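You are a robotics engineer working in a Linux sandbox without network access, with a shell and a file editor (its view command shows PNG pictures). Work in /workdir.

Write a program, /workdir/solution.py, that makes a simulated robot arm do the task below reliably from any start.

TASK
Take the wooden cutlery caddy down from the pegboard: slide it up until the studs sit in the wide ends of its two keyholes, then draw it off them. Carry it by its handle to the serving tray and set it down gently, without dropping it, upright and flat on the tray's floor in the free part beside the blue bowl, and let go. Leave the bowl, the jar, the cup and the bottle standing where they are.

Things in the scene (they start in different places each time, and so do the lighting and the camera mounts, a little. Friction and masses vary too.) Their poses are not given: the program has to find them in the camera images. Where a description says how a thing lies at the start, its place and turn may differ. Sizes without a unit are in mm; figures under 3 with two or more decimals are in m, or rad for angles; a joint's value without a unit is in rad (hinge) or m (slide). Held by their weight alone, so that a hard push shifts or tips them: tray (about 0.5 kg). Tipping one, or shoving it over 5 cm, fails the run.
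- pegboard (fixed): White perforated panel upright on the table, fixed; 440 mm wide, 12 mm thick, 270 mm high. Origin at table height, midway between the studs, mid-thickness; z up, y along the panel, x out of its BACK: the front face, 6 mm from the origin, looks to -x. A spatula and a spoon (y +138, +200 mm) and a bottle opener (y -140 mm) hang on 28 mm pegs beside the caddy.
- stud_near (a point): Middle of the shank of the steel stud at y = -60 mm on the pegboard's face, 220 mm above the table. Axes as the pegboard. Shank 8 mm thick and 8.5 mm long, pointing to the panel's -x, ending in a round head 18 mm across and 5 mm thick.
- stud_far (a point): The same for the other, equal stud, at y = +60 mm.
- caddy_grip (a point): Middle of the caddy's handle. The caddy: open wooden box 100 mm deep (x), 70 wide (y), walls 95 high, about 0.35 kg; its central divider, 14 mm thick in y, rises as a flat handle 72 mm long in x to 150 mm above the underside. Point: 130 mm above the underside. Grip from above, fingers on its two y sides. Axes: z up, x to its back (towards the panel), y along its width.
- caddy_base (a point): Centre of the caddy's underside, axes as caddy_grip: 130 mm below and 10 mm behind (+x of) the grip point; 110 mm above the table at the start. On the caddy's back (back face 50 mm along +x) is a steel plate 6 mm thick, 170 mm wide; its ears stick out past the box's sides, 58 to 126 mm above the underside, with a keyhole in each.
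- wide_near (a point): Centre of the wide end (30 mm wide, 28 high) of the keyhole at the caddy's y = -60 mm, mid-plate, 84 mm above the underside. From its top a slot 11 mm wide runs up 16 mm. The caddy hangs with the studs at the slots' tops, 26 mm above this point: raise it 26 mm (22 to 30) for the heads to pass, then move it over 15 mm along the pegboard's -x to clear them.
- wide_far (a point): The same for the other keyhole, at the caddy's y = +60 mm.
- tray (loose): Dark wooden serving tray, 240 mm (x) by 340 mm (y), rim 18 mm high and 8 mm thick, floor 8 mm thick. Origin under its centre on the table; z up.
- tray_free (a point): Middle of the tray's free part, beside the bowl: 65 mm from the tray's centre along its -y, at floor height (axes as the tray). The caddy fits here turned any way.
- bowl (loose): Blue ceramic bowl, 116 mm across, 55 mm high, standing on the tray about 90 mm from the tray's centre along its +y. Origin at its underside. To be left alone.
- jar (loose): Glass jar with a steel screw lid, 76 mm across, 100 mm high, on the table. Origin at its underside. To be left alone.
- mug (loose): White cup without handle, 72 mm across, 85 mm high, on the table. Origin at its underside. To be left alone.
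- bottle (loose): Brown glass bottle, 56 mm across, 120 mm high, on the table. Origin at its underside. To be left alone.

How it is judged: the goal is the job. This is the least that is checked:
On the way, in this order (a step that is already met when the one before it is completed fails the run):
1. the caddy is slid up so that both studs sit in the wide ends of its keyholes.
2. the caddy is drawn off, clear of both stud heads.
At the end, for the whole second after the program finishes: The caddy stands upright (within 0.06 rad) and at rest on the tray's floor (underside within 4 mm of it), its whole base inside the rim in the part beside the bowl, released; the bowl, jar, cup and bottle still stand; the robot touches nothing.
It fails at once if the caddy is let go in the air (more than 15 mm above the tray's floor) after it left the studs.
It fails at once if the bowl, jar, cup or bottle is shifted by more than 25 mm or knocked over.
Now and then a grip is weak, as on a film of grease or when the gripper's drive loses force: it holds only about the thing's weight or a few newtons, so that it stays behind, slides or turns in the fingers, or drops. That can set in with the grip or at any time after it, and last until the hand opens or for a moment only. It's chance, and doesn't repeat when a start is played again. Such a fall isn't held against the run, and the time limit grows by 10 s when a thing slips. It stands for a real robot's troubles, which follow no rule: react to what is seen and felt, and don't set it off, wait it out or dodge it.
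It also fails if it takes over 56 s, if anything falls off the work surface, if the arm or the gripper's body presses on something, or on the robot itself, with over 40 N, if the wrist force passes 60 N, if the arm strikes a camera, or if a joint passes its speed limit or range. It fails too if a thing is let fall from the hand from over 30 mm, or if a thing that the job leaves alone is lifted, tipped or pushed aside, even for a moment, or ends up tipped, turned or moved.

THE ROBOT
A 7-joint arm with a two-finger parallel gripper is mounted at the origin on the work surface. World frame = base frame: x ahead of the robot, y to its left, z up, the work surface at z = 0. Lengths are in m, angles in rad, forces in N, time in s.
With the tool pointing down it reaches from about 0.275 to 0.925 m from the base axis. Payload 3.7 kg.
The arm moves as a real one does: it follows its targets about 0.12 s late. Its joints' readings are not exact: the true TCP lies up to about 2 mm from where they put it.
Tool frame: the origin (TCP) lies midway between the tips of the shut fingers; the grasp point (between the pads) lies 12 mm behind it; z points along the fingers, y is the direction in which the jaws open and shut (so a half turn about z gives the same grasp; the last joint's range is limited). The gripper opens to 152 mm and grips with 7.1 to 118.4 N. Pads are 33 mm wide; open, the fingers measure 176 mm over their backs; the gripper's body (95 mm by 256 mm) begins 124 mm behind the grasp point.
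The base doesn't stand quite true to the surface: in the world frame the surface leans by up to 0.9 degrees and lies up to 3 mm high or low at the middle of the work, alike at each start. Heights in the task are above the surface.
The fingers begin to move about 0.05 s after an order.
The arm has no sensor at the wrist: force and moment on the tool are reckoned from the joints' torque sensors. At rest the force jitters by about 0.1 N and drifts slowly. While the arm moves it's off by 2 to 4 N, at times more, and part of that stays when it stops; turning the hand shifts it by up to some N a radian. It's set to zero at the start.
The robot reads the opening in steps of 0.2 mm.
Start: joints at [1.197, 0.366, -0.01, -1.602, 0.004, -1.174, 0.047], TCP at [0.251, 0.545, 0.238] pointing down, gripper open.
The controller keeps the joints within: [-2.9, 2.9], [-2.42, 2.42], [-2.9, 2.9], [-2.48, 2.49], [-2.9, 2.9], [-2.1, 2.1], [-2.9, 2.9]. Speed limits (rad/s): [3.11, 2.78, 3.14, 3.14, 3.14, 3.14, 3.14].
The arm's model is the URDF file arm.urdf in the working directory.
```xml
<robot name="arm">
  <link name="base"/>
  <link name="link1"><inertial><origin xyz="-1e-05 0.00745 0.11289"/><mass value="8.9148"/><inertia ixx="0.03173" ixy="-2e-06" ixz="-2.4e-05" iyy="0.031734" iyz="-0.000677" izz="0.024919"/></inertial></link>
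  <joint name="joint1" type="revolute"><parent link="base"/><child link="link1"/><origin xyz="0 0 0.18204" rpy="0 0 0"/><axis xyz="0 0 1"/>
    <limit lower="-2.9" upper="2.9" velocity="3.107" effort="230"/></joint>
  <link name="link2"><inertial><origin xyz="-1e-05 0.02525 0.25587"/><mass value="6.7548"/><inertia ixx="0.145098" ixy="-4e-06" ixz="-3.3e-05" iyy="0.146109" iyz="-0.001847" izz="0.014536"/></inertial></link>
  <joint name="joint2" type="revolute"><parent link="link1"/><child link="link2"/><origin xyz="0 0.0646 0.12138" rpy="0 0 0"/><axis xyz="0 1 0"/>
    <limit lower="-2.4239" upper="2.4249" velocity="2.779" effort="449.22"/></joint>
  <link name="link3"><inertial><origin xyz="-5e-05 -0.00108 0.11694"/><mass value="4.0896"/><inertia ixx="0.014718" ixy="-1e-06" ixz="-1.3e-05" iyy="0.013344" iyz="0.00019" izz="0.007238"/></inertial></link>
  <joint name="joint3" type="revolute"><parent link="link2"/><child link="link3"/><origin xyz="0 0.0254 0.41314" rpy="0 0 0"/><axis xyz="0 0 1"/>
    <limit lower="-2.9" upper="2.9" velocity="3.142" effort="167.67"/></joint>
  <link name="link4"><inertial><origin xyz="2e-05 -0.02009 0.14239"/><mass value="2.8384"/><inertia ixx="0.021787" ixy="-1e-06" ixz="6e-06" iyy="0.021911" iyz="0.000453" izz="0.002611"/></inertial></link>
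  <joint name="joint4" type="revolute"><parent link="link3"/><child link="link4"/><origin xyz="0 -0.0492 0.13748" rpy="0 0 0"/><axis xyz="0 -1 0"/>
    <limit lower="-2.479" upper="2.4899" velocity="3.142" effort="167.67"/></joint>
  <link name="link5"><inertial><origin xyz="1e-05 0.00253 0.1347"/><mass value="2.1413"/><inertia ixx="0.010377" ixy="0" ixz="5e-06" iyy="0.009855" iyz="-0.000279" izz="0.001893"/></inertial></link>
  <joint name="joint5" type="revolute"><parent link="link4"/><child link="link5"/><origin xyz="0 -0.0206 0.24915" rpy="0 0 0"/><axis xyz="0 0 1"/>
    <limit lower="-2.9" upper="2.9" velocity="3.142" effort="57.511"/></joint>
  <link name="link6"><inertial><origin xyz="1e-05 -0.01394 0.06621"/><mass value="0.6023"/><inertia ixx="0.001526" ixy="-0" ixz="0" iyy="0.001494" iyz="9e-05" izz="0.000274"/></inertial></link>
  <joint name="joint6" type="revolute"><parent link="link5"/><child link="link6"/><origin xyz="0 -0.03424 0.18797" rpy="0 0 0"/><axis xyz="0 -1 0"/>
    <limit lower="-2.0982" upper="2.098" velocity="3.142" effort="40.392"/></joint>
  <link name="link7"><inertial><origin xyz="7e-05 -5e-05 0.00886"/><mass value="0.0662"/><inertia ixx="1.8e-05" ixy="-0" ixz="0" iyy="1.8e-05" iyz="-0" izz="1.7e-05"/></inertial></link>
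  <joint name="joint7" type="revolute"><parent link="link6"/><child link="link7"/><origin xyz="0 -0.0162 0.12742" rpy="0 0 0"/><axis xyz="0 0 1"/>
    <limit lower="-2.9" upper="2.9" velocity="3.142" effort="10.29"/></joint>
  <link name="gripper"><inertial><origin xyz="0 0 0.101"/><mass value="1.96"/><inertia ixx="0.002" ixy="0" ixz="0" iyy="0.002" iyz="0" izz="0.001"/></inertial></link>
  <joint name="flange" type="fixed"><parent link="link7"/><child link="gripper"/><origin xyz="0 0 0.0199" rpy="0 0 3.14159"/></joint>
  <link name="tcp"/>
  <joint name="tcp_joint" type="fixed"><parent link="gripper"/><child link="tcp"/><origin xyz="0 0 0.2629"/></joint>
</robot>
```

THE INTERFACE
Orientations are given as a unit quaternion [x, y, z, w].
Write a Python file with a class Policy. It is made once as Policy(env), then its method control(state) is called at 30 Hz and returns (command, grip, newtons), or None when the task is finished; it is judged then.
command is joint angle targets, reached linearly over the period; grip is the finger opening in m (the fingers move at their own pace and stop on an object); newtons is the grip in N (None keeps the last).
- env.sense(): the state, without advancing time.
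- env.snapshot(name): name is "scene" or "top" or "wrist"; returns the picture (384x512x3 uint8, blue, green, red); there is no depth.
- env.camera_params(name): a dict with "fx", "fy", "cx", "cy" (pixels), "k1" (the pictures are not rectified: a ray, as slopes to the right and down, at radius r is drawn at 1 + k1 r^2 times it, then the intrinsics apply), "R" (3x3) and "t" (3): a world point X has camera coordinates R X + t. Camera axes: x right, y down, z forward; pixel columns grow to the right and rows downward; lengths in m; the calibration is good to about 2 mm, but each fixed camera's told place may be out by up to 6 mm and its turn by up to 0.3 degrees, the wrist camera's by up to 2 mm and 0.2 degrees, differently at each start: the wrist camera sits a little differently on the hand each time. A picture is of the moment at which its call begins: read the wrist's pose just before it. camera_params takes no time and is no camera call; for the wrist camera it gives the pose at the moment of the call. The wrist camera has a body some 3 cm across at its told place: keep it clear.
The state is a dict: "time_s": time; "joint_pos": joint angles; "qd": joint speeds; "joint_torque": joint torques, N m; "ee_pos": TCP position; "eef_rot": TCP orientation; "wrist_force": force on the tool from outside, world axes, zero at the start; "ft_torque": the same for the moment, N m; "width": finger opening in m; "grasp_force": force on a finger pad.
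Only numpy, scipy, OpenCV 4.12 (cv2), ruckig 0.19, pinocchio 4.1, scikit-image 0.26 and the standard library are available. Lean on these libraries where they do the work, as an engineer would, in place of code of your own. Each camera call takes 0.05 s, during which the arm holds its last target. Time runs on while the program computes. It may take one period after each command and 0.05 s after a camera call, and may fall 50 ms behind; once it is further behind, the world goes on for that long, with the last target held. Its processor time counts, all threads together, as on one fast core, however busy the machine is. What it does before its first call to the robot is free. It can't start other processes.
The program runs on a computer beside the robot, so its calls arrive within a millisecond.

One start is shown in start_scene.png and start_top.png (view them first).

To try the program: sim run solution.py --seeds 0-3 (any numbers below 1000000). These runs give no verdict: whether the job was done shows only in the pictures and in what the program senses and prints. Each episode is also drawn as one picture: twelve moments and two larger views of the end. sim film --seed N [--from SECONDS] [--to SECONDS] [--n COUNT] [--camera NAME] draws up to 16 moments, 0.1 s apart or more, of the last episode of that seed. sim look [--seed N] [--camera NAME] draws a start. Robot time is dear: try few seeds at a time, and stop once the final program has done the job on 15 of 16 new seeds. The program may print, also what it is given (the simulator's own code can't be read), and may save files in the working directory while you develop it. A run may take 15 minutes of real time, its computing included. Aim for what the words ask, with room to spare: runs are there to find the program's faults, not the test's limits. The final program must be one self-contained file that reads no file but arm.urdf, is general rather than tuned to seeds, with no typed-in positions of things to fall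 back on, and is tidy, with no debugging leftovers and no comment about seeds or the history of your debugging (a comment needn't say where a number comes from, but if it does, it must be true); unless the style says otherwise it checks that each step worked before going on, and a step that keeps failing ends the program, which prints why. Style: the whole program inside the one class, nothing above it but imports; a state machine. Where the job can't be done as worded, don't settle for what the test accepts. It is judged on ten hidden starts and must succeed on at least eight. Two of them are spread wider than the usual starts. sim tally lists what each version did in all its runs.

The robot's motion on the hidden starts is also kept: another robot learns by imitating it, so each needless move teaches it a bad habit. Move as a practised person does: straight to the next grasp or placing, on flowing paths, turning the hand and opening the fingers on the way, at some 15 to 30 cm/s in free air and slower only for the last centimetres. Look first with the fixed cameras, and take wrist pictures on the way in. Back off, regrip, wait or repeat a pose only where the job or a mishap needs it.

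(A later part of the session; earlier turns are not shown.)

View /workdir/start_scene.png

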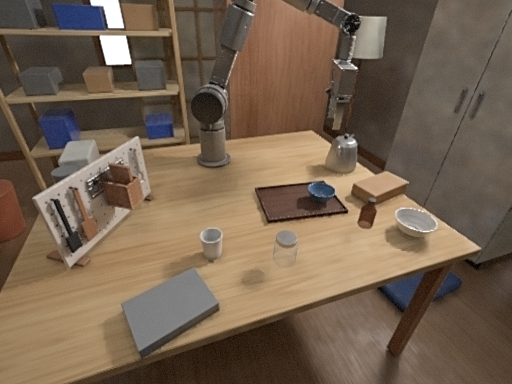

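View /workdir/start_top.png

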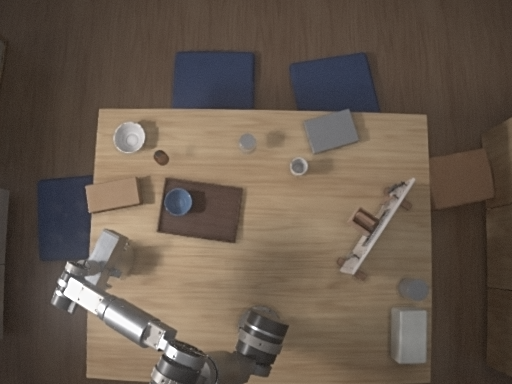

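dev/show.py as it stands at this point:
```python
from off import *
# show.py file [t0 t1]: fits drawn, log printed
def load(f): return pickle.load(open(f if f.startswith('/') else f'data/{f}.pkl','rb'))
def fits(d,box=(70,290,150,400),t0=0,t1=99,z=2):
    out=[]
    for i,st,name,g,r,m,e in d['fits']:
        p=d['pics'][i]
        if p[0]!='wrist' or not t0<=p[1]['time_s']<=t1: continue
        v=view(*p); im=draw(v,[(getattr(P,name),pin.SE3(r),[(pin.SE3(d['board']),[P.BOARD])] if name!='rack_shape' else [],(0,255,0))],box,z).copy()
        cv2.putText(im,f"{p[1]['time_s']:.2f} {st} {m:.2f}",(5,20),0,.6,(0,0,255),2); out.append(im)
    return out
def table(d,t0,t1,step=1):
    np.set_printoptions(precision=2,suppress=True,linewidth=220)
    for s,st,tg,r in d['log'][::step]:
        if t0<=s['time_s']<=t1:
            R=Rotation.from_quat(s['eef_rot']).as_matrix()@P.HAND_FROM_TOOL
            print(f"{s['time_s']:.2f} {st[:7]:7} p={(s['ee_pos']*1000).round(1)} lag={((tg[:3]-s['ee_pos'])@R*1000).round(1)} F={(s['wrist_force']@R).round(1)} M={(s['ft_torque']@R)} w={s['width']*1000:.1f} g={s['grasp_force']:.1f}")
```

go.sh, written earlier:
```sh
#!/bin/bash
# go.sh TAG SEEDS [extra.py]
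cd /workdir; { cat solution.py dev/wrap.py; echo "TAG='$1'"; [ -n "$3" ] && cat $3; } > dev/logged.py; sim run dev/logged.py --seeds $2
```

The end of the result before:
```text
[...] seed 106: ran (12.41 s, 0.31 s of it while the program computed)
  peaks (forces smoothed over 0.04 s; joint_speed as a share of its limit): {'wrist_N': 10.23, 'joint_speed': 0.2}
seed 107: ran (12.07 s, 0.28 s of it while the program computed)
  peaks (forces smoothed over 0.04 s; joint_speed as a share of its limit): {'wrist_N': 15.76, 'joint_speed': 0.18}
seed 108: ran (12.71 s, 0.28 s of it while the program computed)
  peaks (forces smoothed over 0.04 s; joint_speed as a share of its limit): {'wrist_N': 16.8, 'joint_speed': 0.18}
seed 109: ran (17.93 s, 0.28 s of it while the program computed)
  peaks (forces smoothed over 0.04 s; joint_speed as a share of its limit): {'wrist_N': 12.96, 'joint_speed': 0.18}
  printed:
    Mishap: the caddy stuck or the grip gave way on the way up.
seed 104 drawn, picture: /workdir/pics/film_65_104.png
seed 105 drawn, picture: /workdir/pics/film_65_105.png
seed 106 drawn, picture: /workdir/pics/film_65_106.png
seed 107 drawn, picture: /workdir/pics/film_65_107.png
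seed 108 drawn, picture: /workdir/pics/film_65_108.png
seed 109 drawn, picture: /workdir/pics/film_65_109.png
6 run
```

```bash
cd /workdir && sim film --seed 109 --from 5.2 --to 12 --n 16 --camera wrist; sim tally | tail -2
```

View /workdir/pics/film_65_109.png

```text
picture: /workdir/pics/part_2_109.png
version 12, dev/logged.py: 2 runs, on seeds 31-32; peak wrist force 9 N, highest fall 0 mm, largest shift of a thing to be left alone 0 mm
version 13, solution.py as it stands: 10 runs, on seeds 100-109; peak wrist force 21 N, highest fall 2 mm, largest shift of a thing to be left alone 0 mm
```

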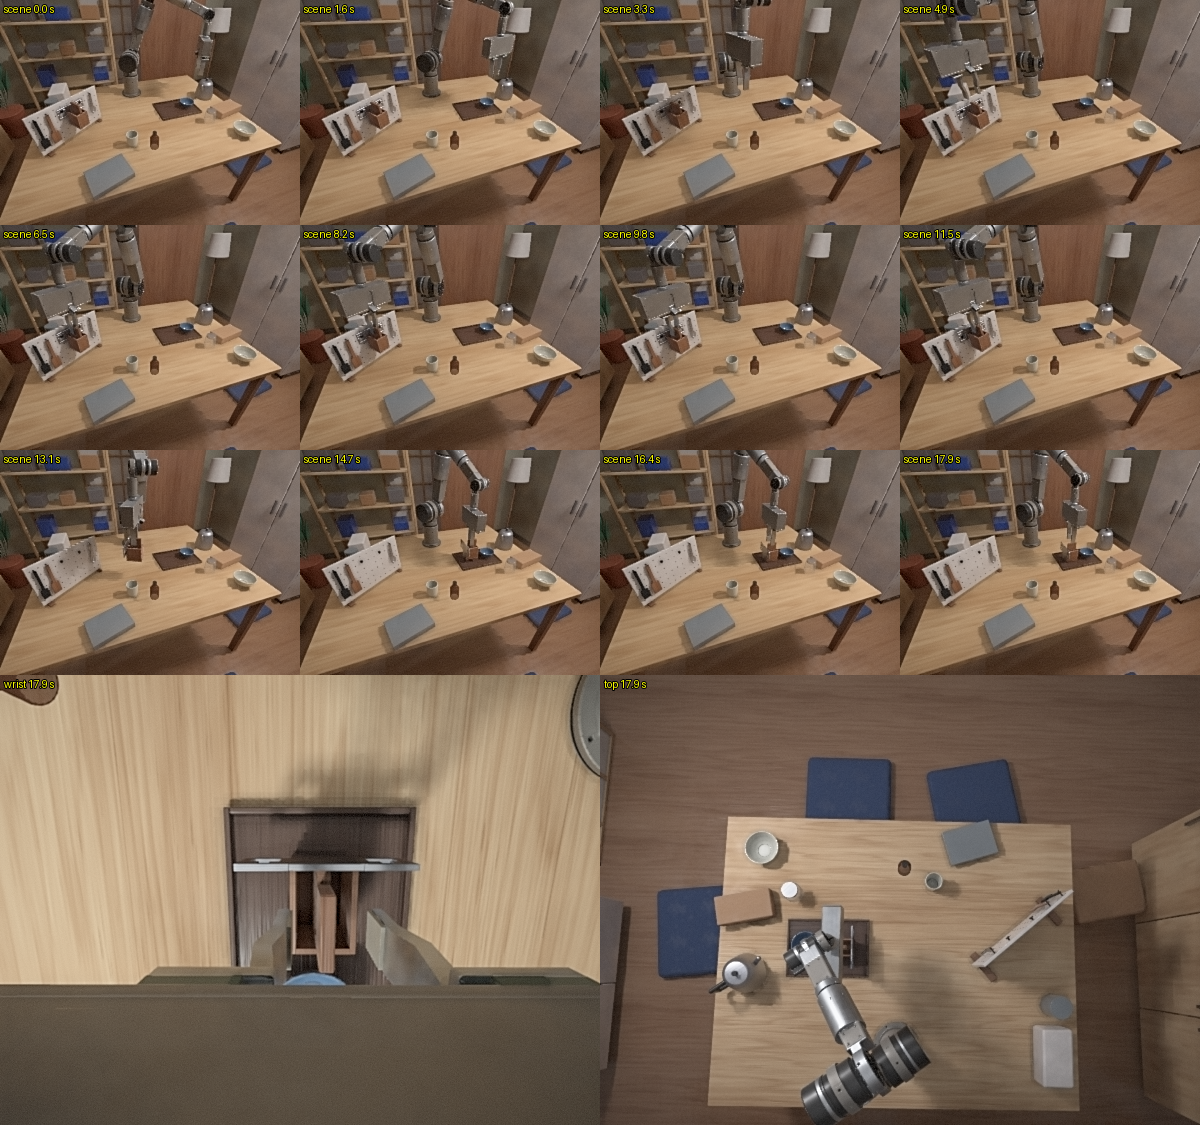

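View /workdir/pics/part_2_109.png

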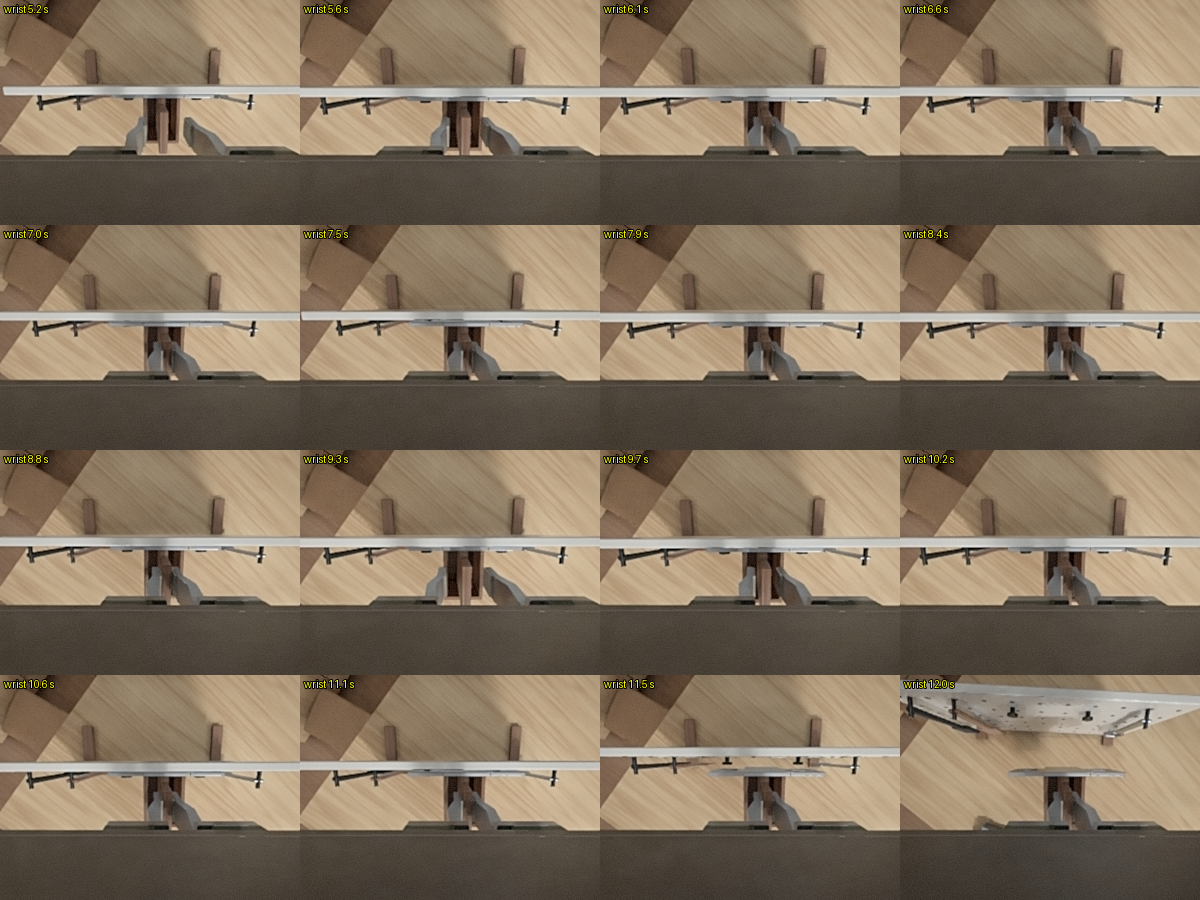

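```bash
cd /workdir && dev/go.sh h 109 | grep -v "tray_shape\|drawn\|printed"
```

```text
seed 109: ran (13.57 s, 0.28 s of it while the program computed)
  peaks (forces smoothed over 0.04 s; joint_speed as a share of its limit): {'wrist_N': 10.49, 'joint_speed': 0.18}
    0.00 -> approach w=152.4 F=[0. 0. 0.]
       4.42 ['rack_shape'] [ 454.7 -463.    -6.3 -139.7    0.     0. ] inhand [ 145.4   10.5 -228.    -6.6    0.9   -0.2] m=0.81 e=887
       4.80 ['rack_shape'] [ 455.2 -463.    -6.9 -139.7    0.     0.2] inhand [  75.8   -3.  -211.2    0.1    1.1   -0.2] m=0.79 e=755
    5.48 -> grasp w=59.9 F=[ 1.2 -1.3 -0.2]
       5.95 ['held_shape'] [ 496.8 -426.4  101.3 -139.8   -1.3    0.2] inhand [ 0.5 -1.6 -0.4 -0.1 -0.1 -0.2] m=0.87 e=291
    5.95 -> slide_up w=13.9 F=[ 3.7 -1.4  0.6]
       7.00 track slip=0.0 inhand [ 0.5 -0.4 -0.1] off=[-0.6 -1.8 24.5] tray=
    7.00 -> draw_off w=13.9 F=[ 2.7 -1.6 -4.2]
       7.62 track slip=0.0 inhand [ 0.5 -0.4 -0.1] off=[17.4 -1.  27.3] tray=
    7.62 -> carry w=13.9 F=[-0.3 -3.7 -3.8]
       10.33 track slip=0.0 inhand [ 0.5 -0.4 -0.1] off= tray=
    10.88 -> set_down w=13.9 F=[ 2.4 -1.1 -3.9]
       10.92 set_down GRIP 10.0 of 10.0 w=13.9
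       11.15 track slip=5.2 inhand [-0.3 -4.9  0.6] off= tray=[1.3 3.1 0.3]
    11.15 -> release w=13.9 F=[ 4.1 -0.2 -0.1]
       12.07 ['caddy_shape'] [385.6 230.5   2.8 -89.5   0.6   0.1] inhand [ -1.2  -0.9 -61.6   0.1   0.6   0. ] m=0.77 e=490
    12.07 -> done w=59.9 F=[ 2.2 -1.5  0.1]
    force change {'approach': 6, 'grasp': 3, 'slide_up': 12, 'draw_off': 3, 'carry': 4, 'set_down': 5, 'release': 4}
    /workdir/data/h_384_292.pkl
1 run
```

```bash
cd /workdir && cat > dev/t11.py <<'E'
from show import *
for f in sys.argv[1:]:
    d=load(f); P.board=pin.SE3(d['board']); held=None; out=[]
    for i,st,name,g,r,m,e in d['fits']:
        if name=='held_shape' and st=='grasp': held=view(*d['pics'][i])['hand'].inverse()*pin.SE3(r); i0=i
    for p in d['pics'][i0:]:
        if p[0]!='wrist' or p[1]['width']>.02: continue
        v=view(*p); ex=v['hand']*held
        fs=[P._fit(P.plate_shape,P._frame(z=z)*ex,[0.004,0.0005,0.008,0.002,0,0],v,P._board_blocker())[0] for z in (0,-.005)]
        c,m,e=P._best([P._polish(P.held_shape,g,np.array([0.001,0.0005,0.002,0.002,0.015,0.002]),v,P._board_blocker()) for g in [ex]+fs])
        out.append(f"{p[1]['time_s']:.1f}:{(c.act(P.PLATE_TOP)-ex.act(P.PLATE_TOP))[2]*1000:+.1f}({m:.2f})")
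    print(f,*out)
E
OMP_NUM_THREADS=1 python3 dev/t11.py h_384_292 g_504_89 g_590_165 $(cd data; ls d_* | sed 's/.pkl//'); OMP_NUM_THREADS=1 python3 -c "
import sys; sys.path.insert(0,'dev')
from show import *
table(load('h_384_292'),10.3,11.3)"
```

```text
h_384_292 6.0:+0.2(0.87) 7.0:-0.6(0.82) 7.6:-1.1(0.84) 10.3:+0.1(0.93) 11.2:-5.1(0.83)
g_504_89 5.8:+0.1(0.89) 6.6:+0.4(0.70) 7.1:+0.5(0.78) 9.0:+0.1(0.79) 9.6:+0.0(0.84) 11.1:-5.7(0.85)
g_590_165 5.8:+0.1(0.84) 6.8:-0.4(0.64) 7.4:-0.5(0.79) 9.7:+0.5(0.83) 11.0:+0.8(0.76)
10.30 carry   p=[407.4 171.9 231.2] lag=[-23.  -15.5 -25.8] F=[ 0.8  3.5 -1.3] M=[ 0.23 -0.    0.03] w=13.9 g=25.0
10.33 carry   p=[405.1 178.5 227.5] lag=[-20.6 -14.4 -28.3] F=[-0.3  2.8 -1.3] M=[0.24 0.03 0.16] w=13.9 g=25.0
10.42 carry   p=[399.7 191.5 216.7] lag=[-11.6  -9.5 -24.4] F=[-1.2  2.7 -3.3] M=[0.04 0.24 0.15] w=13.9 g=25.0
10.45 carry   p=[398.1 194.8 212.7] lag=[-11.9  -9.  -27.5] F=[ 0.6  2.6 -1.9] M=[ 0.15 -0.04  0.04] w=13.9 g=25.0
10.48 carry   p=[396.9 197.9 208.2] lag=[-12.3  -8.6 -30.6] F=[ 1.5  3.3 -1. ] M=[ 0.35 -0.21  0.04] w=13.9 g=25.0
10.52 carry   p=[395.8 201.  203.1] lag=[-12.7  -8.2 -33.2] F=[ 1.2  2.9 -1. ] M=[ 0.3  -0.19  0.08] w=13.9 g=25.0
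10.55 carry   p=[394.8 204.2 197.4] lag=[-12.9  -7.7 -34.9] F=[ 1.2  3.1 -1.3] M=[ 0.25 -0.16  0.1 ] w=13.9 g=25.0
10.58 carry   p=[394.  207.6 191.1] lag=[-12.6  -7.2 -35.6] F=[ 1.4  1.9 -0.6] M=[ 0.41 -0.23 -0.06] w=13.9 g=25.0
10.62 carry   p=[393.2 210.9 184.2] lag=[-12.   -6.6 -35.2] F=[ 0.6  1.7 -1.6] M=[ 0.33 -0.15  0.03] w=13.9 g=25.0
10.65 carry   p=[392.4 214.2 177.1] lag=[-10.8  -6.  -33.8] F=[ 1.6  1.1 -2.4] M=[ 0.23 -0.12 -0.2 ] w=13.9 g=25.0
10.68 carry   p=[391.7 217.3 169.9] lag=[ -9.2  -5.4 -31.7] F=[ 0.6  2.  -3.5] M=[ 0.16 -0.07  0.01] w=13.9 g=25.0
10.72 carry   p=[391.  220.4 162.8] lag=[ -6.8  -4.7 -29.1] F=[-0.   2.2 -4.2] M=[0.1  0.06 0.02] w=13.9 g=25.0
10.75 carry   p=[390.3 223.  156.1] lag=[ -4.4  -4.1 -26.2] F=[ 0.3  2.  -3.6] M=[ 0.27 -0.01 -0.06] w=13.9 g=25.0
10.78 carry   p=[389.9 225.2 150. ] lag=[ -2.4  -3.6 -23.2] F=[-1.   1.9 -2.9] M=[ 0.43 -0.    0.13] w=13.9 g=25.0
10.82 carry   p=[389.5 226.7 144.3] lag=[ -0.9  -3.2 -20.1] F=[-0.6  2.2 -4.2] M=[0.24 0.05 0.09] w=13.9 g=25.0
10.85 carry   p=[389.1 227.8 139.4] lag=[  0.1  -2.8 -17. ] F=[ 0.9  2.2 -4.2] M=[ 0.27 -0.01 -0.14] w=13.9 g=25.0
10.88 set_dow p=[388.9 228.4 135.1] lag=[  0.8  -2.6 -14.1] F=[ 1.1  2.4 -3.9] M=[ 0.31 -0.07 -0.1 ] w=13.9 g=25.0
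10.92 set_dow p=[388.7 228.8 131.5] lag=[  1.2  -2.4 -11.3] F=[ 0.   2.7 -4.2] M=[ 0.29 -0.02  0.09] w=13.9 g=10.0
10.95 set_dow p=[388.5 229.  128.4] lag=[ 1.4 -2.2 -8.7] F=[ 0.3  3.  -3.9] M=[ 0.32 -0.06  0.08] w=13.9 g=10.0
10.98 set_dow p=[388.2 229.  125.9] lag=[ 1.3 -1.9 -6.6] F=[-0.2  2.9 -3.3] M=[ 0.44 -0.13  0.22] w=13.9 g=10.0
11.02 set_dow p=[387.9 228.8 124. ] lag=[ 1.2 -1.5 -5. ] F=[-0.   2.5 -2.8] M=[ 0.47 -0.19  0.18] w=13.9 g=10.0
11.05 set_dow p=[387.5 228.6 122.7] lag=[ 1.  -1.2 -3.9] F=[ 0.3  2.6 -2.3] M=[ 0.53 -0.22  0.18] w=13.9 g=10.0
11.08 set_dow p=[387.3 228.6 121.7] lag=[ 0.9 -1.  -3.2] F=[ 0.6  2.7 -2.1] M=[ 0.53 -0.23  0.11] w=13.9 g=10.0
11.12 set_dow p=[387.2 228.5 121.1] lag=[0. 0. 0.] F=[0.6 3.  0.3] M=[ 0.44 -0.19  0.16] w=13.9 g=10.0
11.15 release p=[387.2 228.6 120.7] lag=[ 0.  -0.1  0.4] F=[ 0.3  4.1 -0.1] M=[ 0.61 -0.06  0.14] w=13.9 g=10.0
11.23 release p=[387.3 228.6 120.7] lag=[ 0.1 -0.1  0.4] F=[1.  2.9 1.4] M=[ 0.25 -0.19  0.07] w=13.9 g=25.0
11.27 release p=[387.3 228.6 120.7] lag=[ 0.1 -0.1  0.4] F=[1.  3.  2.2] M=[ 0.41 -0.19  0.09] w=14.7 g=0.0
11.30 release p=[387.3 228.6 120.7] lag=[ 0.1 -0.1  0.4] F=[0.9 3.  2.2] M=[ 0.41 -0.2   0.1 ] w=18.8 g=0.0
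Traceback (most recent call last):
  File "/workdir/dev/t11.py", line 8, in <module>
    v=view(*p); ex=v['hand']*held
                   ~~~~~~~~~^~~~~
TypeError: unsupported operand type(s) for *: 'SE3' and 'NoneType'
```

```bash
cd /workdir && cat > dev/t11.py <<'E'
from show import *
for f in sys.argv[1:]:
    d=load(f); P.board=pin.SE3(d['board']); held=None; out=[]
    for i,st,name,g,r,m,e in d['fits']:
        if st=='grasp' and d['pics'][i][1]['width']<.02: held=view(*d['pics'][i])['hand'].inverse()*pin.SE3(r); i0=i
    if held is None: continue
    for p in d['pics'][i0:]:
        if p[0]!='wrist' or not .01<p[1]['width']<.02: continue
        v=view(*p); ex=v['hand']*held
        fs=[P._fit(P.plate_shape,P._frame(z=z)*ex,[0.004,0.0005,0.008,0.002,0,0],v,P._board_blocker())[0] for z in (0,-.005,-.014)]
        c,m,e=P._best([P._polish(P.held_shape,g,np.array([0.001,0.0005,0.002,0.002,0.015,0.002]),v,P._board_blocker()) for g in [ex]+fs])
        out.append(f"{p[1]['time_s']:.1f}[{p[1]['grasp_force']:.0f}N]:{(c.act(P.PLATE_TOP)-ex.act(P.PLATE_TOP))[2]*1000:+.1f}")
    print(f,*out)
E
OMP_NUM_THREADS=1 python3 dev/t11.py $(cd data; ls [a-h]_* | sed 's/.pkl//')
```

```text
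Traceback (most recent call last):
  File "/workdir/dev/t11.py", line 4, in <module>
    for i,st,name,g,r,m,e in d['fits']:
        ^^^^^^^^^^^^^^^^^
ValueError: not enough values to unpack (expected 7, got 6)
```

```bash
cd /workdir && sed -i 's/for i,st,name,g,r,m,e in/for i,st,name,g,r,*_ in/' dev/t11.py; OMP_NUM_THREADS=1 python3 dev/t11.py $(cd data; ls [a-h]_* | sed 's/.pkl//')
```

```text
a_429_204 6.2[50N]:-0.9 7.1[50N]:-1.4 9.2[50N]:-0.7 10.1[50N]:-1.1 10.4[50N]:-0.5
a_503_56 5.5[50N]:-0.8 6.4[50N]:-1.1 7.6[50N]:-0.0 8.5[50N]:+1.3 8.8[50N]:-0.7
a_562_178 5.8[50N]:-0.0 6.6[50N]:-0.3 8.2[50N]:-0.3 9.0[50N]:-0.4 9.4[50N]:-0.4
a_569_152 5.8[50N]:-0.7 6.6[50N]:-0.8 8.2[50N]:+0.2 9.1[50N]:+0.3 9.4[50N]:+0.3
b_420_251 8.4[25N]:-0.4 9.2[25N]:-0.9 9.8[25N]:-0.0 12.5[25N]:+1.2 13.6[25N]:+3.0
b_448_206 5.8[25N]:+1.3 6.7[25N]:+1.7 7.3[25N]:+0.9 9.6[25N]:+1.9 10.7[25N]:+1.8
b_460_230 5.2[25N]:+0.1 6.1[25N]:-0.5 6.7[25N]:-0.1 8.7[25N]:-0.3 9.8[25N]:+1.0
b_494_109 8.2[25N]:+0.5 9.1[25N]:-0.2 9.6[25N]:+0.0 11.4[25N]:+0.5 12.5[25N]:+1.3
c_418_82 5.4[25N]:+1.6 6.2[25N]:+1.7 6.8[25N]:+1.0 8.3[0N]:-8.0
c_484_35 18.5[25N]:+0.1 19.0[25N]:-0.0 20.9[25N]:-0.3 21.4[25N]:-0.5
c_558_244 16.2[25N]:+1.7 16.8[25N]:+1.7 19.2[25N]:+1.2 19.9[25N]:+1.1
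c_558_49 15.3[25N]:+0.8 15.8[25N]:+0.5 17.5[25N]:+0.4 18.1[25N]:-0.5
d_422_111 6.0[25N]:-0.9 6.7[25N]:-1.3 7.3[25N]:-1.2 9.3[25N]:-1.3 10.5[25N]:-0.7
d_434_192 5.4[25N]:+0.3 6.1[25N]:+0.0 6.7[25N]:-0.2 8.5[25N]:+0.5 9.8[25N]:+0.2
d_449_226 5.9[25N]:-1.2 6.6[25N]:-1.0 7.2[25N]:-0.6 9.6[25N]:-0.2 10.6[25N]:+0.0
d_513_49 5.7[25N]:+0.9 6.4[25N]:+0.7 7.0[25N]:+0.5 8.6[25N]:+1.5 9.9[25N]:+2.3
d_528_45 5.8[25N]:-0.8 6.5[25N]:-1.3 7.2[25N]:-0.4 8.8[25N]:-5.1 9.6[25N]:-3.7
d_538_281 5.6[25N]:-0.9 6.4[25N]:-1.2 7.0[25N]:-1.8 9.2[25N]:-6.5 10.0[25N]:-5.7
d_547_260 5.6[25N]:-1.4 6.3[25N]:-1.3 6.9[25N]:-1.3 9.1[25N]:-1.0 10.2[25N]:+0.2
d_557_203 5.5[25N]:+0.1 6.2[25N]:-0.1 6.8[25N]:-0.2 8.8[25N]:+0.5 10.0[25N]:-0.2
e_416_81 8.2[25N]:-1.2 9.1[25N]:-1.5 9.7[25N]:-1.5 11.4[25N]:-0.4 12.6[25N]:-1.0
e_427_196 8.2[25N]:-0.8 9.0[25N]:-0.9 9.6[25N]:-2.0 11.6[25N]:-0.7 12.9[25N]:-0.4
e_443_80 5.4[25N]:-0.8 6.2[25N]:-1.2 6.8[25N]:-1.2 8.4[25N]:-25.2 9.5[25N]:-26.2
e_461_145 5.7[25N]:-0.8 6.4[25N]:-0.8 7.0[25N]:-13.8 8.9[25N]:-11.3 9.9[25N]:-11.2
e_537_-1 5.7[25N]:-0.8 6.5[25N]:-1.0 7.1[25N]:+0.6 8.7[25N]:-24.6 9.7[25N]:-24.0
e_585_195 5.2[25N]:-0.8 6.0[25N]:-1.1 6.6[25N]:-1.0 8.4[25N]:-26.8 9.3[25N]:-32.9 9.8[25N]:-31.5 10.4[25N]:-29.4 10.9[25N]:-1.8 11.4[25N]:-1.7 11.6[25N]:-1.5
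f_388_255 14.3[25N]:+0.4 14.9[25N]:+0.3 16.5[25N]:+0.2 17.7[10N]:+0.7
f_436_21 11.9[25N]:+0.1 12.6[25N]:-1.3 14.4[25N]:+0.3 15.5[10N]:+0.8
f_443_80 5.4[25N]:+0.2 6.2[25N]:-0.3 6.8[25N]:-0.3 8.4[25N]:-30.5 10.6[10N]:-30.3
f_470_55 13.1[25N]:-0.0 13.7[25N]:+0.3 15.4[25N]:-1.1 16.4[10N]:+0.3
f_513_170 5.4[25N]:+0.4 6.2[25N]:-0.2 6.8[25N]:+0.2 8.7[0N]:-9.5
f_536_211 5.3[25N]:+0.2 6.0[25N]:+0.2 6.6[25N]:+0.3 8.4[0N]:-1.5 8.8[0N]:-3.7
f_548_-2 5.7[25N]:+0.2 6.5[25N]:-0.2 7.1[25N]:+2.2 8.7[25N]:+1.0 9.2[25N]:-19.8
f_585_195 5.2[25N]:+0.1 6.0[25N]:-0.4 6.6[25N]:-0.7 8.4[25N]:+0.2 8.9[25N]:-21.9
g_504_89 5.8[25N]:+0.2 6.6[25N]:+0.3 7.1[25N]:+0.5 9.0[25N]:-0.2 9.6[110N]:+0.0 11.1[10N]:-5.5
g_590_165 5.8[25N]:+0.1 6.8[25N]:-0.4 7.4[25N]:-0.5 9.7[110N]:+0.4 11.0[10N]:+0.8
h_384_292 6.0[25N]:+0.2 7.0[25N]:-0.6 7.6[25N]:-1.3 10.3[25N]:+0.1 11.2[10N]:-5.1
```

```bash
cd /workdir && for s in 109 32; do dev/go.sh k $s | grep "seed\|peaks\|track\|Mishap\|GRIP" | grep -v drawn; done
```

```text
seed 109: ran (14.12 s, 0.27 s of it while the program computed)
  peaks (forces smoothed over 0.04 s; joint_speed as a share of its limit): {'wrist_N': 9.53, 'joint_speed': 0.18}
       6.95 track slip=0.0 inhand [ 0.5 -0.3 -0.1] off=[-0.5 -1.7 24.5] tray=
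       7.57 track slip=0.0 inhand [ 0.5 -0.3 -0.1] off=[17.3 -1.  27.3] tray=
       10.28 track slip=0.0 inhand [ 0.5 -0.3 -0.1] off= tray=
       10.87 set_down GRIP 10.0 of 10.0 w=13.9
       11.70 track slip=0.0 inhand [ 0.5 -0.3 -0.1] off= tray=[-0.   0.8 -1.3]
seed 32: ran (12.72 s, 0.27 s of it while the program computed)
  peaks (forces smoothed over 0.04 s; joint_speed as a share of its limit): {'wrist_N': 17.09, 'joint_speed': 0.19}
       6.52 track slip=0.0 inhand [-1.7 -0.2 -0.1] off=[ 1.8  0.3 25.8] tray=
       7.10 track slip=0.0 inhand [-1.7 -0.2 -0.1] off=[18.4 -0.3 26.7] tray=
       8.98 track slip=0.0 inhand [-1.7 -0.2 -0.1] off= tray=
       9.57 set_down GRIP 10.0 of 10.0 w=13.9
       10.30 track slip=0.0 inhand [-1.7 -0.2 -0.1] off= tray=[ 0.  -0.2 -0.3]
```

```bash
cd /workdir && sim run solution.py --seeds 110-115; sim tally | tail -3
```

```text
seed 110: ran (11.98 s, 0.28 s of it while the program computed)
  peaks (forces smoothed over 0.04 s; joint_speed as a share of its limit): {'wrist_N': 6.33, 'joint_speed': 0.18}
seed 111: ran (11.97 s, 0.31 s of it while the program computed)
  peaks (forces smoothed over 0.04 s; joint_speed as a share of its limit): {'wrist_N': 5.65, 'joint_speed': 0.21}
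seed 112: ran (11.82 s, 0.28 s of it while the program computed)
  peaks (forces smoothed over 0.04 s; joint_speed as a share of its limit): {'wrist_N': 6.95, 'joint_speed': 0.27}
seed 113: ran (16.41 s, 0.31 s of it while the program computed)
  peaks (forces smoothed over 0.04 s; joint_speed as a share of its limit): {'wrist_N': 9.36, 'joint_speed': 0.25}
  printed:
    Mishap: the caddy stuck or the grip gave way on the way up.
    Mishap: the caddy stuck or the grip gave way on the way up.
seed 114: ran (14.34 s, 0.29 s of it while the program computed)
  peaks (forces smoothed over 0.04 s; joint_speed as a share of its limit): {'wrist_N': 5.59, 'joint_speed': 0.22}
  printed:
    Mishap: the caddy stuck or the grip gave way on the way up.
seed 115: ran (11.41 s, 0.28 s of it while the program computed)
  peaks (forces smoothed over 0.04 s; joint_speed as a share of its limit): {'wrist_N': 5.99, 'joint_speed': 0.18}
seed 110 drawn, picture: /workdir/pics/film_74_110.png
seed 111 drawn, picture: /workdir/pics/film_74_111.png
seed 112 drawn, picture: /workdir/pics/film_74_112.png
seed 113 drawn, picture: /workdir/pics/film_74_113.png
seed 114 drawn, picture: /workdir/pics/film_74_114.png
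seed 115 drawn, picture: /workdir/pics/film_74_115.png
6 run
version 13, solution.py as it stands: 16 runs, on seeds 100-115; peak wrist force 21 N, highest fall 2 mm, largest shift of a thing to be left alone 0 mm
version 14, dev/logged.py: 1 runs, on seeds 109; peak wrist force 10 N, highest fall 0 mm, largest shift of a thing to be left alone 0 mm
version 15, dev/logged.py: 2 runs, on seeds 32,109; peak wrist force 17 N, highest fall 0 mm, largest shift of a thing to be left alone 0 mm
```

```bash
cd /workdir && python3 - <<'E'
import cv2,glob,numpy as np
ims=[]
for s in range(100,116):
    f=[g for g in glob.glob(f'pics/film_*_{s}.png') if g.split('_')[1] in('59','65','74')][0]
    im=cv2.imread(f); a=im[745:1005,170:470]; b=cv2.resize(im[450:675,900:1200][60:190,20:290],(300,145),interpolation=cv2.INTER_CUBIC)
    t=np.vstack([a,b]).copy(); cv2.putText(t,str(s),(5,22),0,.7,(0,0,255),2); ims.append(t)
cv2.imwrite('pics/ends.png',np.vstack([np.hstack(ims[i:i+4]) for i in range(0,16,4)]))
E
sim film --seed 113 --from 4.6 --to 11.2 --n 16 --camera wrist
```

View /workdir/pics/ends.png

```bash
cd /workdir && dev/go.sh m 113-114 | grep -v "tray_shape\|drawn\|printed"
```

```text
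picture: /workdir/pics/part_3_113.png
```

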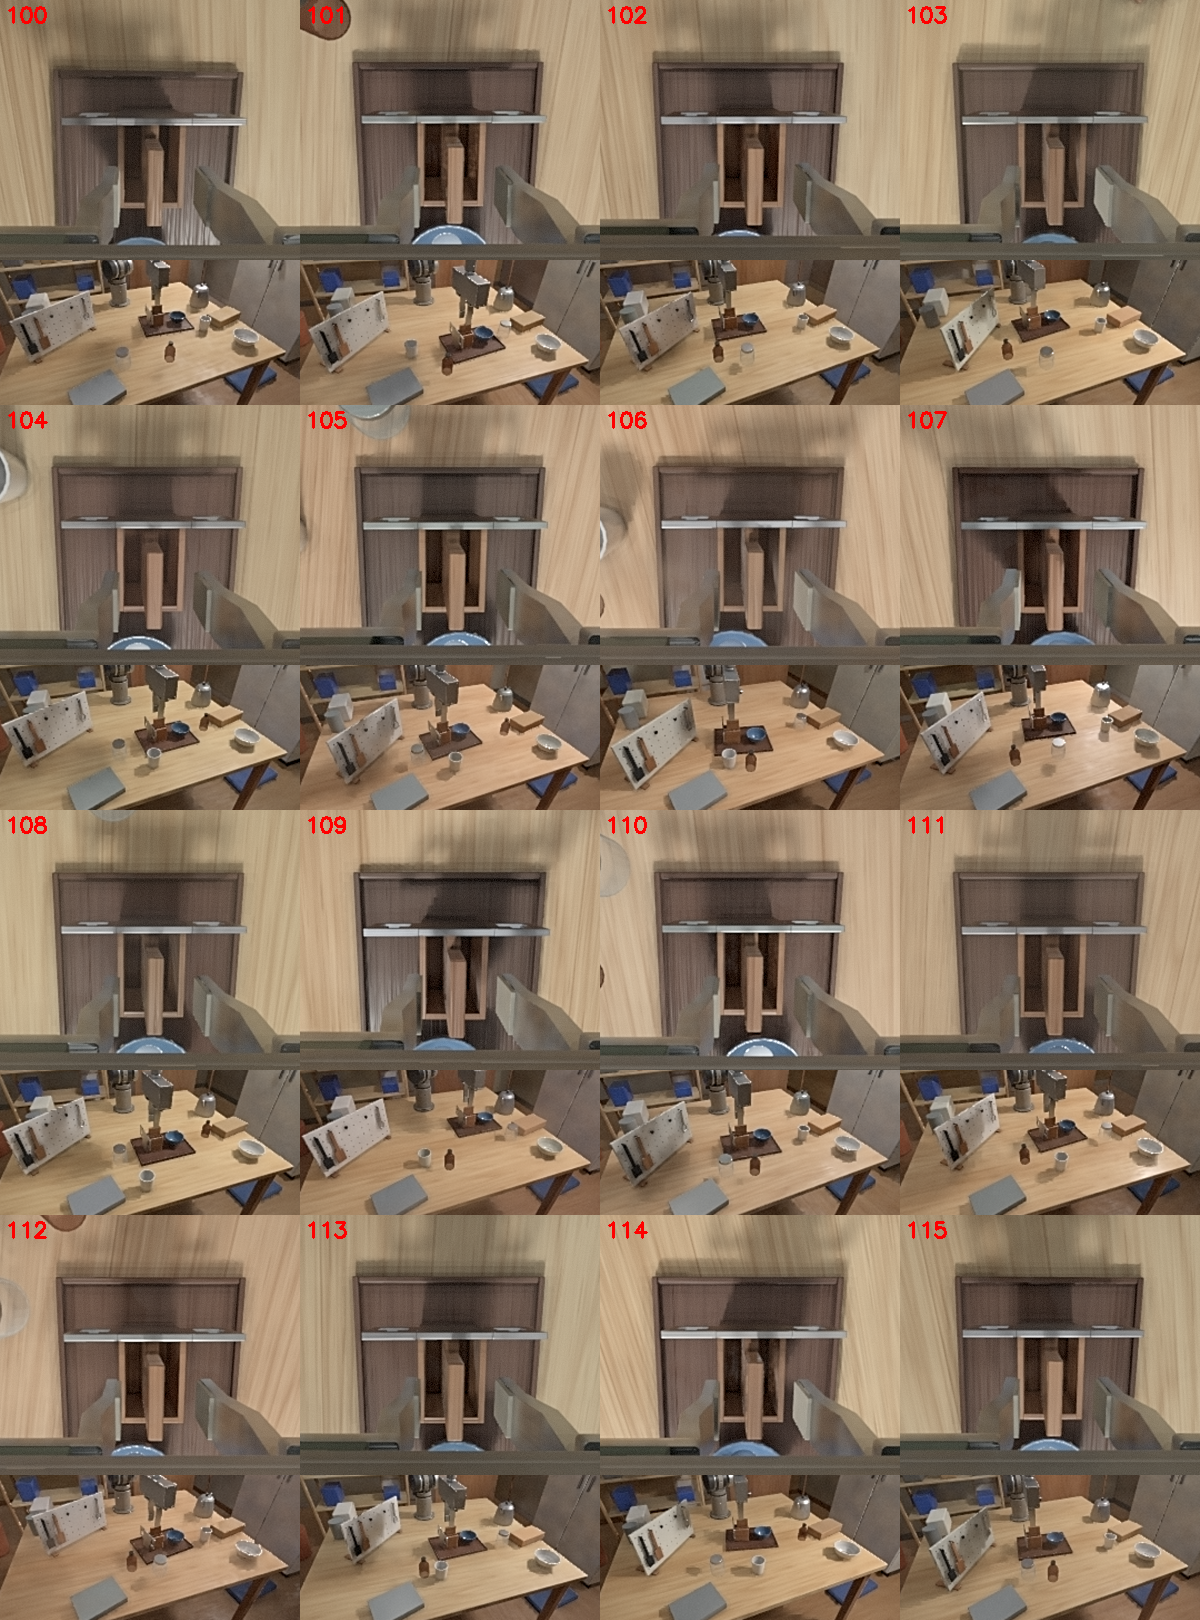

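```text
seed 113: ran (11.99 s, 0.28 s of it while the program computed)
  peaks (forces smoothed over 0.04 s; joint_speed as a share of its limit): {'wrist_N': 19.83, 'joint_speed': 0.25}
    0.00 -> approach w=152.4 F=[0. 0. 0.]
       3.71 ['rack_shape'] [ 329.7 -358.7   -8.5 -131.7    0.    -0.2] inhand [ 151.3    5.7 -227.9   -7.     0.9   -0.5] m=0.81 e=898
       4.06 ['rack_shape'] [ 331.2 -357.4   -9.4 -131.7    0.4   -0. ] inhand [  82.1   -0.6 -215.2   -0.     1.3   -0.3] m=0.84 e=906
    4.78 -> grasp w=59.9 F=[-2.4 -2.7  1.7]
       5.24 ['held_shape'] [ 368.3 -316.7  100.7 -131.8   -0.9   -0. ] inhand [-0.   0.1  1.3 -0.1  0.  -0.1] m=0.74 e=231
    5.24 -> slide_up w=13.9 F=[-3.  -1.7  7.6]
       5.99 track slip=0.0 inhand [-0.   1.3  0. ] off=[-0.1 -0.6 26.9] tray=
    5.99 -> draw_off w=13.9 F=[-1.9 -1.7 -5.4]
       6.58 track slip=0.0 inhand [-0.   1.3  0. ] off=[16.3 -0.3 28.8] tray=
    6.58 -> carry w=13.9 F=[-5.3 -4.2 -4. ]
       8.32 track slip=0.0 inhand [-0.   1.3  0. ] off= tray=
    8.84 -> set_down w=13.9 F=[-2.  -2.9 -3.8]
       8.88 set_down GRIP 10.0 of 10.0 w=13.9
       9.57 track slip=0.0 inhand [-0.   1.3  0. ] off= tray=[0.  0.8 0.1]
    9.57 -> release w=13.9 F=[-6.9 -2.3 21.5]
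       10.49 ['caddy_shape'] [483.3  66.5   1.8 -86.7   0.8   0.1] inhand [ -0.2   0.5 -54.1   0.    0.8   0.2] m=0.82 e=512
    10.49 -> done w=59.9 F=[-2.  -3.3 -0. ]
    force change {'approach': 7, 'grasp': 6, 'slide_up': 14, 'draw_off': 4, 'carry': 5, 'set_down': 18, 'release': 18}
    /workdir/data/m_480_128.pkl
seed 114: ran (12.25 s, 0.27 s of it while the program computed)
  peaks (forces smoothed over 0.04 s; joint_speed as a share of its limit): {'wrist_N': 16.94, 'joint_speed': 0.22}
    0.00 -> approach w=152.4 F=[0. 0. 0.]
       3.87 ['rack_shape'] [ 382.9 -382.6   -7.5 -128.8    0.1    0.1] inhand [ 138.5   11.7 -227.2   -5.8    1.    -0.2] m=0.76 e=847
       4.22 ['rack_shape'] [ 383.3 -382.8   -9.1 -128.9    0.1    0.2] inhand [  75.6    1.4 -215.2    0.2    1.1   -0.2] m=0.81 e=761
    4.90 -> grasp w=59.9 F=[-3.5  1.5  0.7]
       5.37 ['held_shape'] [ 418.1 -339.9   99.4 -128.9   -1.2    0.2] inhand [ 0.4  0.5 -0.2 -0.  -0.  -0.1] m=0.84 e=265
    5.37 -> slide_up w=13.9 F=[-3.5  2.1  3.1]
       6.12 track slip=0.0 inhand [ 0.4 -0.2 -0. ] off=[-0.3  0.3 25.9] tray=
    6.12 -> draw_off w=13.9 F=[-4.2  2.1 -6.2]
       6.70 track slip=0.0 inhand [ 0.4 -0.2 -0. ] off=[16.3 -0.5 27. ] tray=
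    6.70 -> carry w=13.9 F=[-6.4  0.6 -5.4]
       8.42 track slip=0.0 inhand [ 0.4 -0.2 -0. ] off= tray=
    8.93 -> set_down w=13.9 F=[-3.7  0.7 -4.8]
       8.97 set_down GRIP 10.0 of 10.0 w=13.9
       9.83 track slip=0.0 inhand [ 0.4 -0.2 -0. ] off= tray=[-0.1  0.9 -1.4]
    9.83 -> release w=13.9 F=[-6.4  4.8 14.7]
       10.75 ['caddy_shape'] [ 416.8   50.8    1.7 -103.9    0.3    0.2] inhand [ -0.    2.2 -53.    0.2   0.2   0.3] m=0.77 e=463
    10.75 -> done w=59.9 F=[-6.  -0.  -1.1]
    force change {'approach': 7, 'grasp': 3, 'slide_up': 11, 'draw_off': 4, 'carry': 4, 'set_down': 11, 'release': 12}
    /workdir/data/m_432_112.pkl
2 run
```

View /workdir/pics/part_3_113.png

```bash
cd /workdir && sim tally; sed -n 1,32p solution.py; grep -n "#" solution.py | grep -v -- "-----"; grep -n "print(" solution.py; python3 - <<'E'
import re
s=open('solution.py').read()
for n in set(re.findall(r'def (_\w+)',s))|set(re.findall(r'^    ([A-Z_]+) =',s,re.M)):
    if len(re.findall(r'\b'+n+r'\b',s))<2 and f'"{n[1:]}"' not in s: print('unused',n)
E
```

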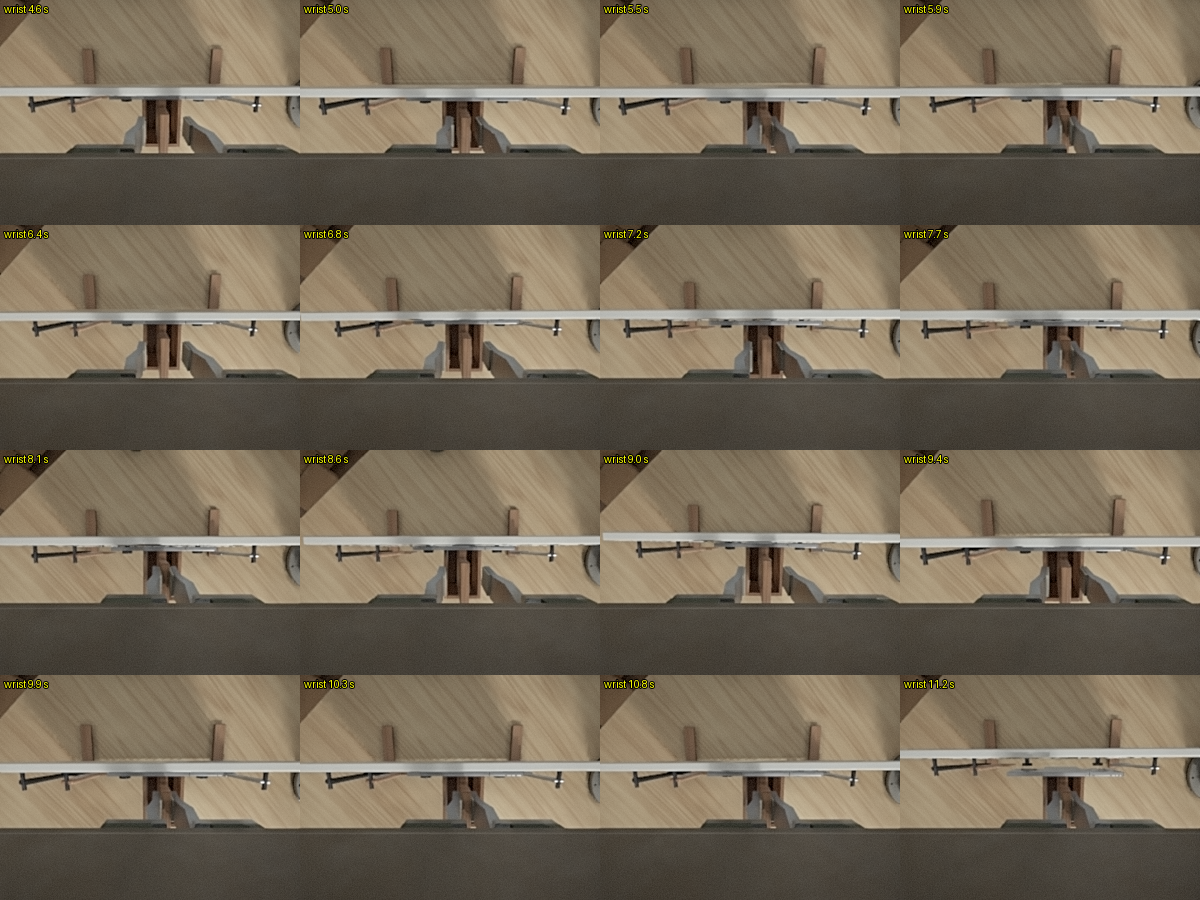

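```text
versions 1-4: 27 runs
version 5, dev/logged.py: 4 runs, on seeds 8-11; peak wrist force 31 N, highest fall 110 mm, largest shift of a thing to be left alone 11 mm
version 6, dev/logged.py: 8 runs, on seeds 12-19; peak wrist force 22 N, highest fall 0 mm, largest shift of a thing to be left alone 0 mm
version 7, dev/logged.py: 3 runs, on seeds 20-22; peak wrist force 32 N, highest fall 4 mm, largest shift of a thing to be left alone 0 mm
version 8, dev/logged.py: 3 runs, on seeds 23-25; peak wrist force 52 N, highest fall 10 mm, largest shift of a thing to be left alone 0 mm
version 9, dev/logged.py: 3 runs, on seeds 23-25; peak wrist force 47 N, highest fall 13 mm, largest shift of a thing to be left alone 0 mm
version 10, dev/logged.py: 2 runs, on seeds 26-27; peak wrist force 17 N, highest fall 90 mm, largest shift of a thing to be left alone 0 mm
version 11, dev/logged.py: 3 runs, on seeds 28-30; peak wrist force 16 N, highest fall 113 mm, largest shift of a thing to be left alone 1 mm
version 12, dev/logged.py: 2 runs, on seeds 31-32; peak wrist force 9 N, highest fall 0 mm, largest shift of a thing to be left alone 0 mm
version 13, solution.py as it stands: 16 runs, on seeds 100-115; peak wrist force 21 N, highest fall 2 mm, largest shift of a thing to be left alone 0 mm
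version 14, dev/logged.py: 1 runs, on seeds 109; peak wrist force 10 N, highest fall 0 mm, largest shift of a thing to be left alone 0 mm
version 15, dev/logged.py: 2 runs, on seeds 32,109; peak wrist force 17 N, highest fall 0 mm, largest shift of a thing to be left alone 0 mm
version 16, dev/logged.py: 2 runs, on seeds 113-114; peak wrist force 20 N, highest fall 0 mm, largest shift of a thing to be left alone 0 mm
import itertools
from collections import Counter

import cv2
import numpy as np
import pinocchio as pin
import ruckig
from scipy.interpolate import BSpline
from scipy.ndimage import uniform_filter1d
from scipy.spatial.transform import Rotation


class Policy:
    """Takes the cutlery caddy off its pegboard studs and stands it on the tray.

    Each state is a generator that yields once per control period and returns the next state:

        survey > approach > grasp > slide_up > draw_off > carry > set_down > release > done

    Mishaps branch off and join that chain again:

        slipped or stuck on the studs:  put_back > let_go > reach > grasp > slide_up
        dropped:                        search > reach > grasp > pick_up > carry

    Frames are pinocchio SE3. A pose is (x, y, z, yaw, pitch, roll) with the yaw unwrapped.
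    The hand frame sits at the TCP: x towards the wrist camera, y along the jaws, z up the fingers.
    """

    PERIOD = 1 / 30
    MOST_VISITS = 5
    HAND_FROM_TOOL = np.diag([1.0, -1.0, -1.0])
    UP = np.array([0, 0, 1.0, 0, 0, 0])
33:    STICTION = np.array([9, 10, 0, 10, 8.5, 7.5, 3]) / 1000  # how far a joint's target leads before it turns back
35:    # Boxes as (low corner, high corner), each in its object's frame.
48:    OFF_STUDS = 0.011     # drawn out this far, the plate no longer rests on the heads
49:    CARRY_HEIGHT = 0.145  # of the underside: above the bottle, the tallest loose thing
50:    OVERTRAVEL = 0.01     # how far the way down goes on past the expected floor
51:    LAST_STRETCH = 0.017  # of the way down, in which the floor is expected
53:    NEWTONS = 25.0        # ample for the weight, yet the handle slides before the wrist is overloaded
54:    LIGHT = 10.0          # for touching down
55:    SQUEEZE = 110.0       # for a grip that is giving way
65:        # The caddy in the board's frame: it leans out a little, its plate against the stud heads.
99:        print(f"Stopped at '{self.state}': {why}.")
103:        print(f"Mishap: {what}.")
233:                    print("Mishap: the grip gave a little; coming down with more care.")
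unused __init__
```

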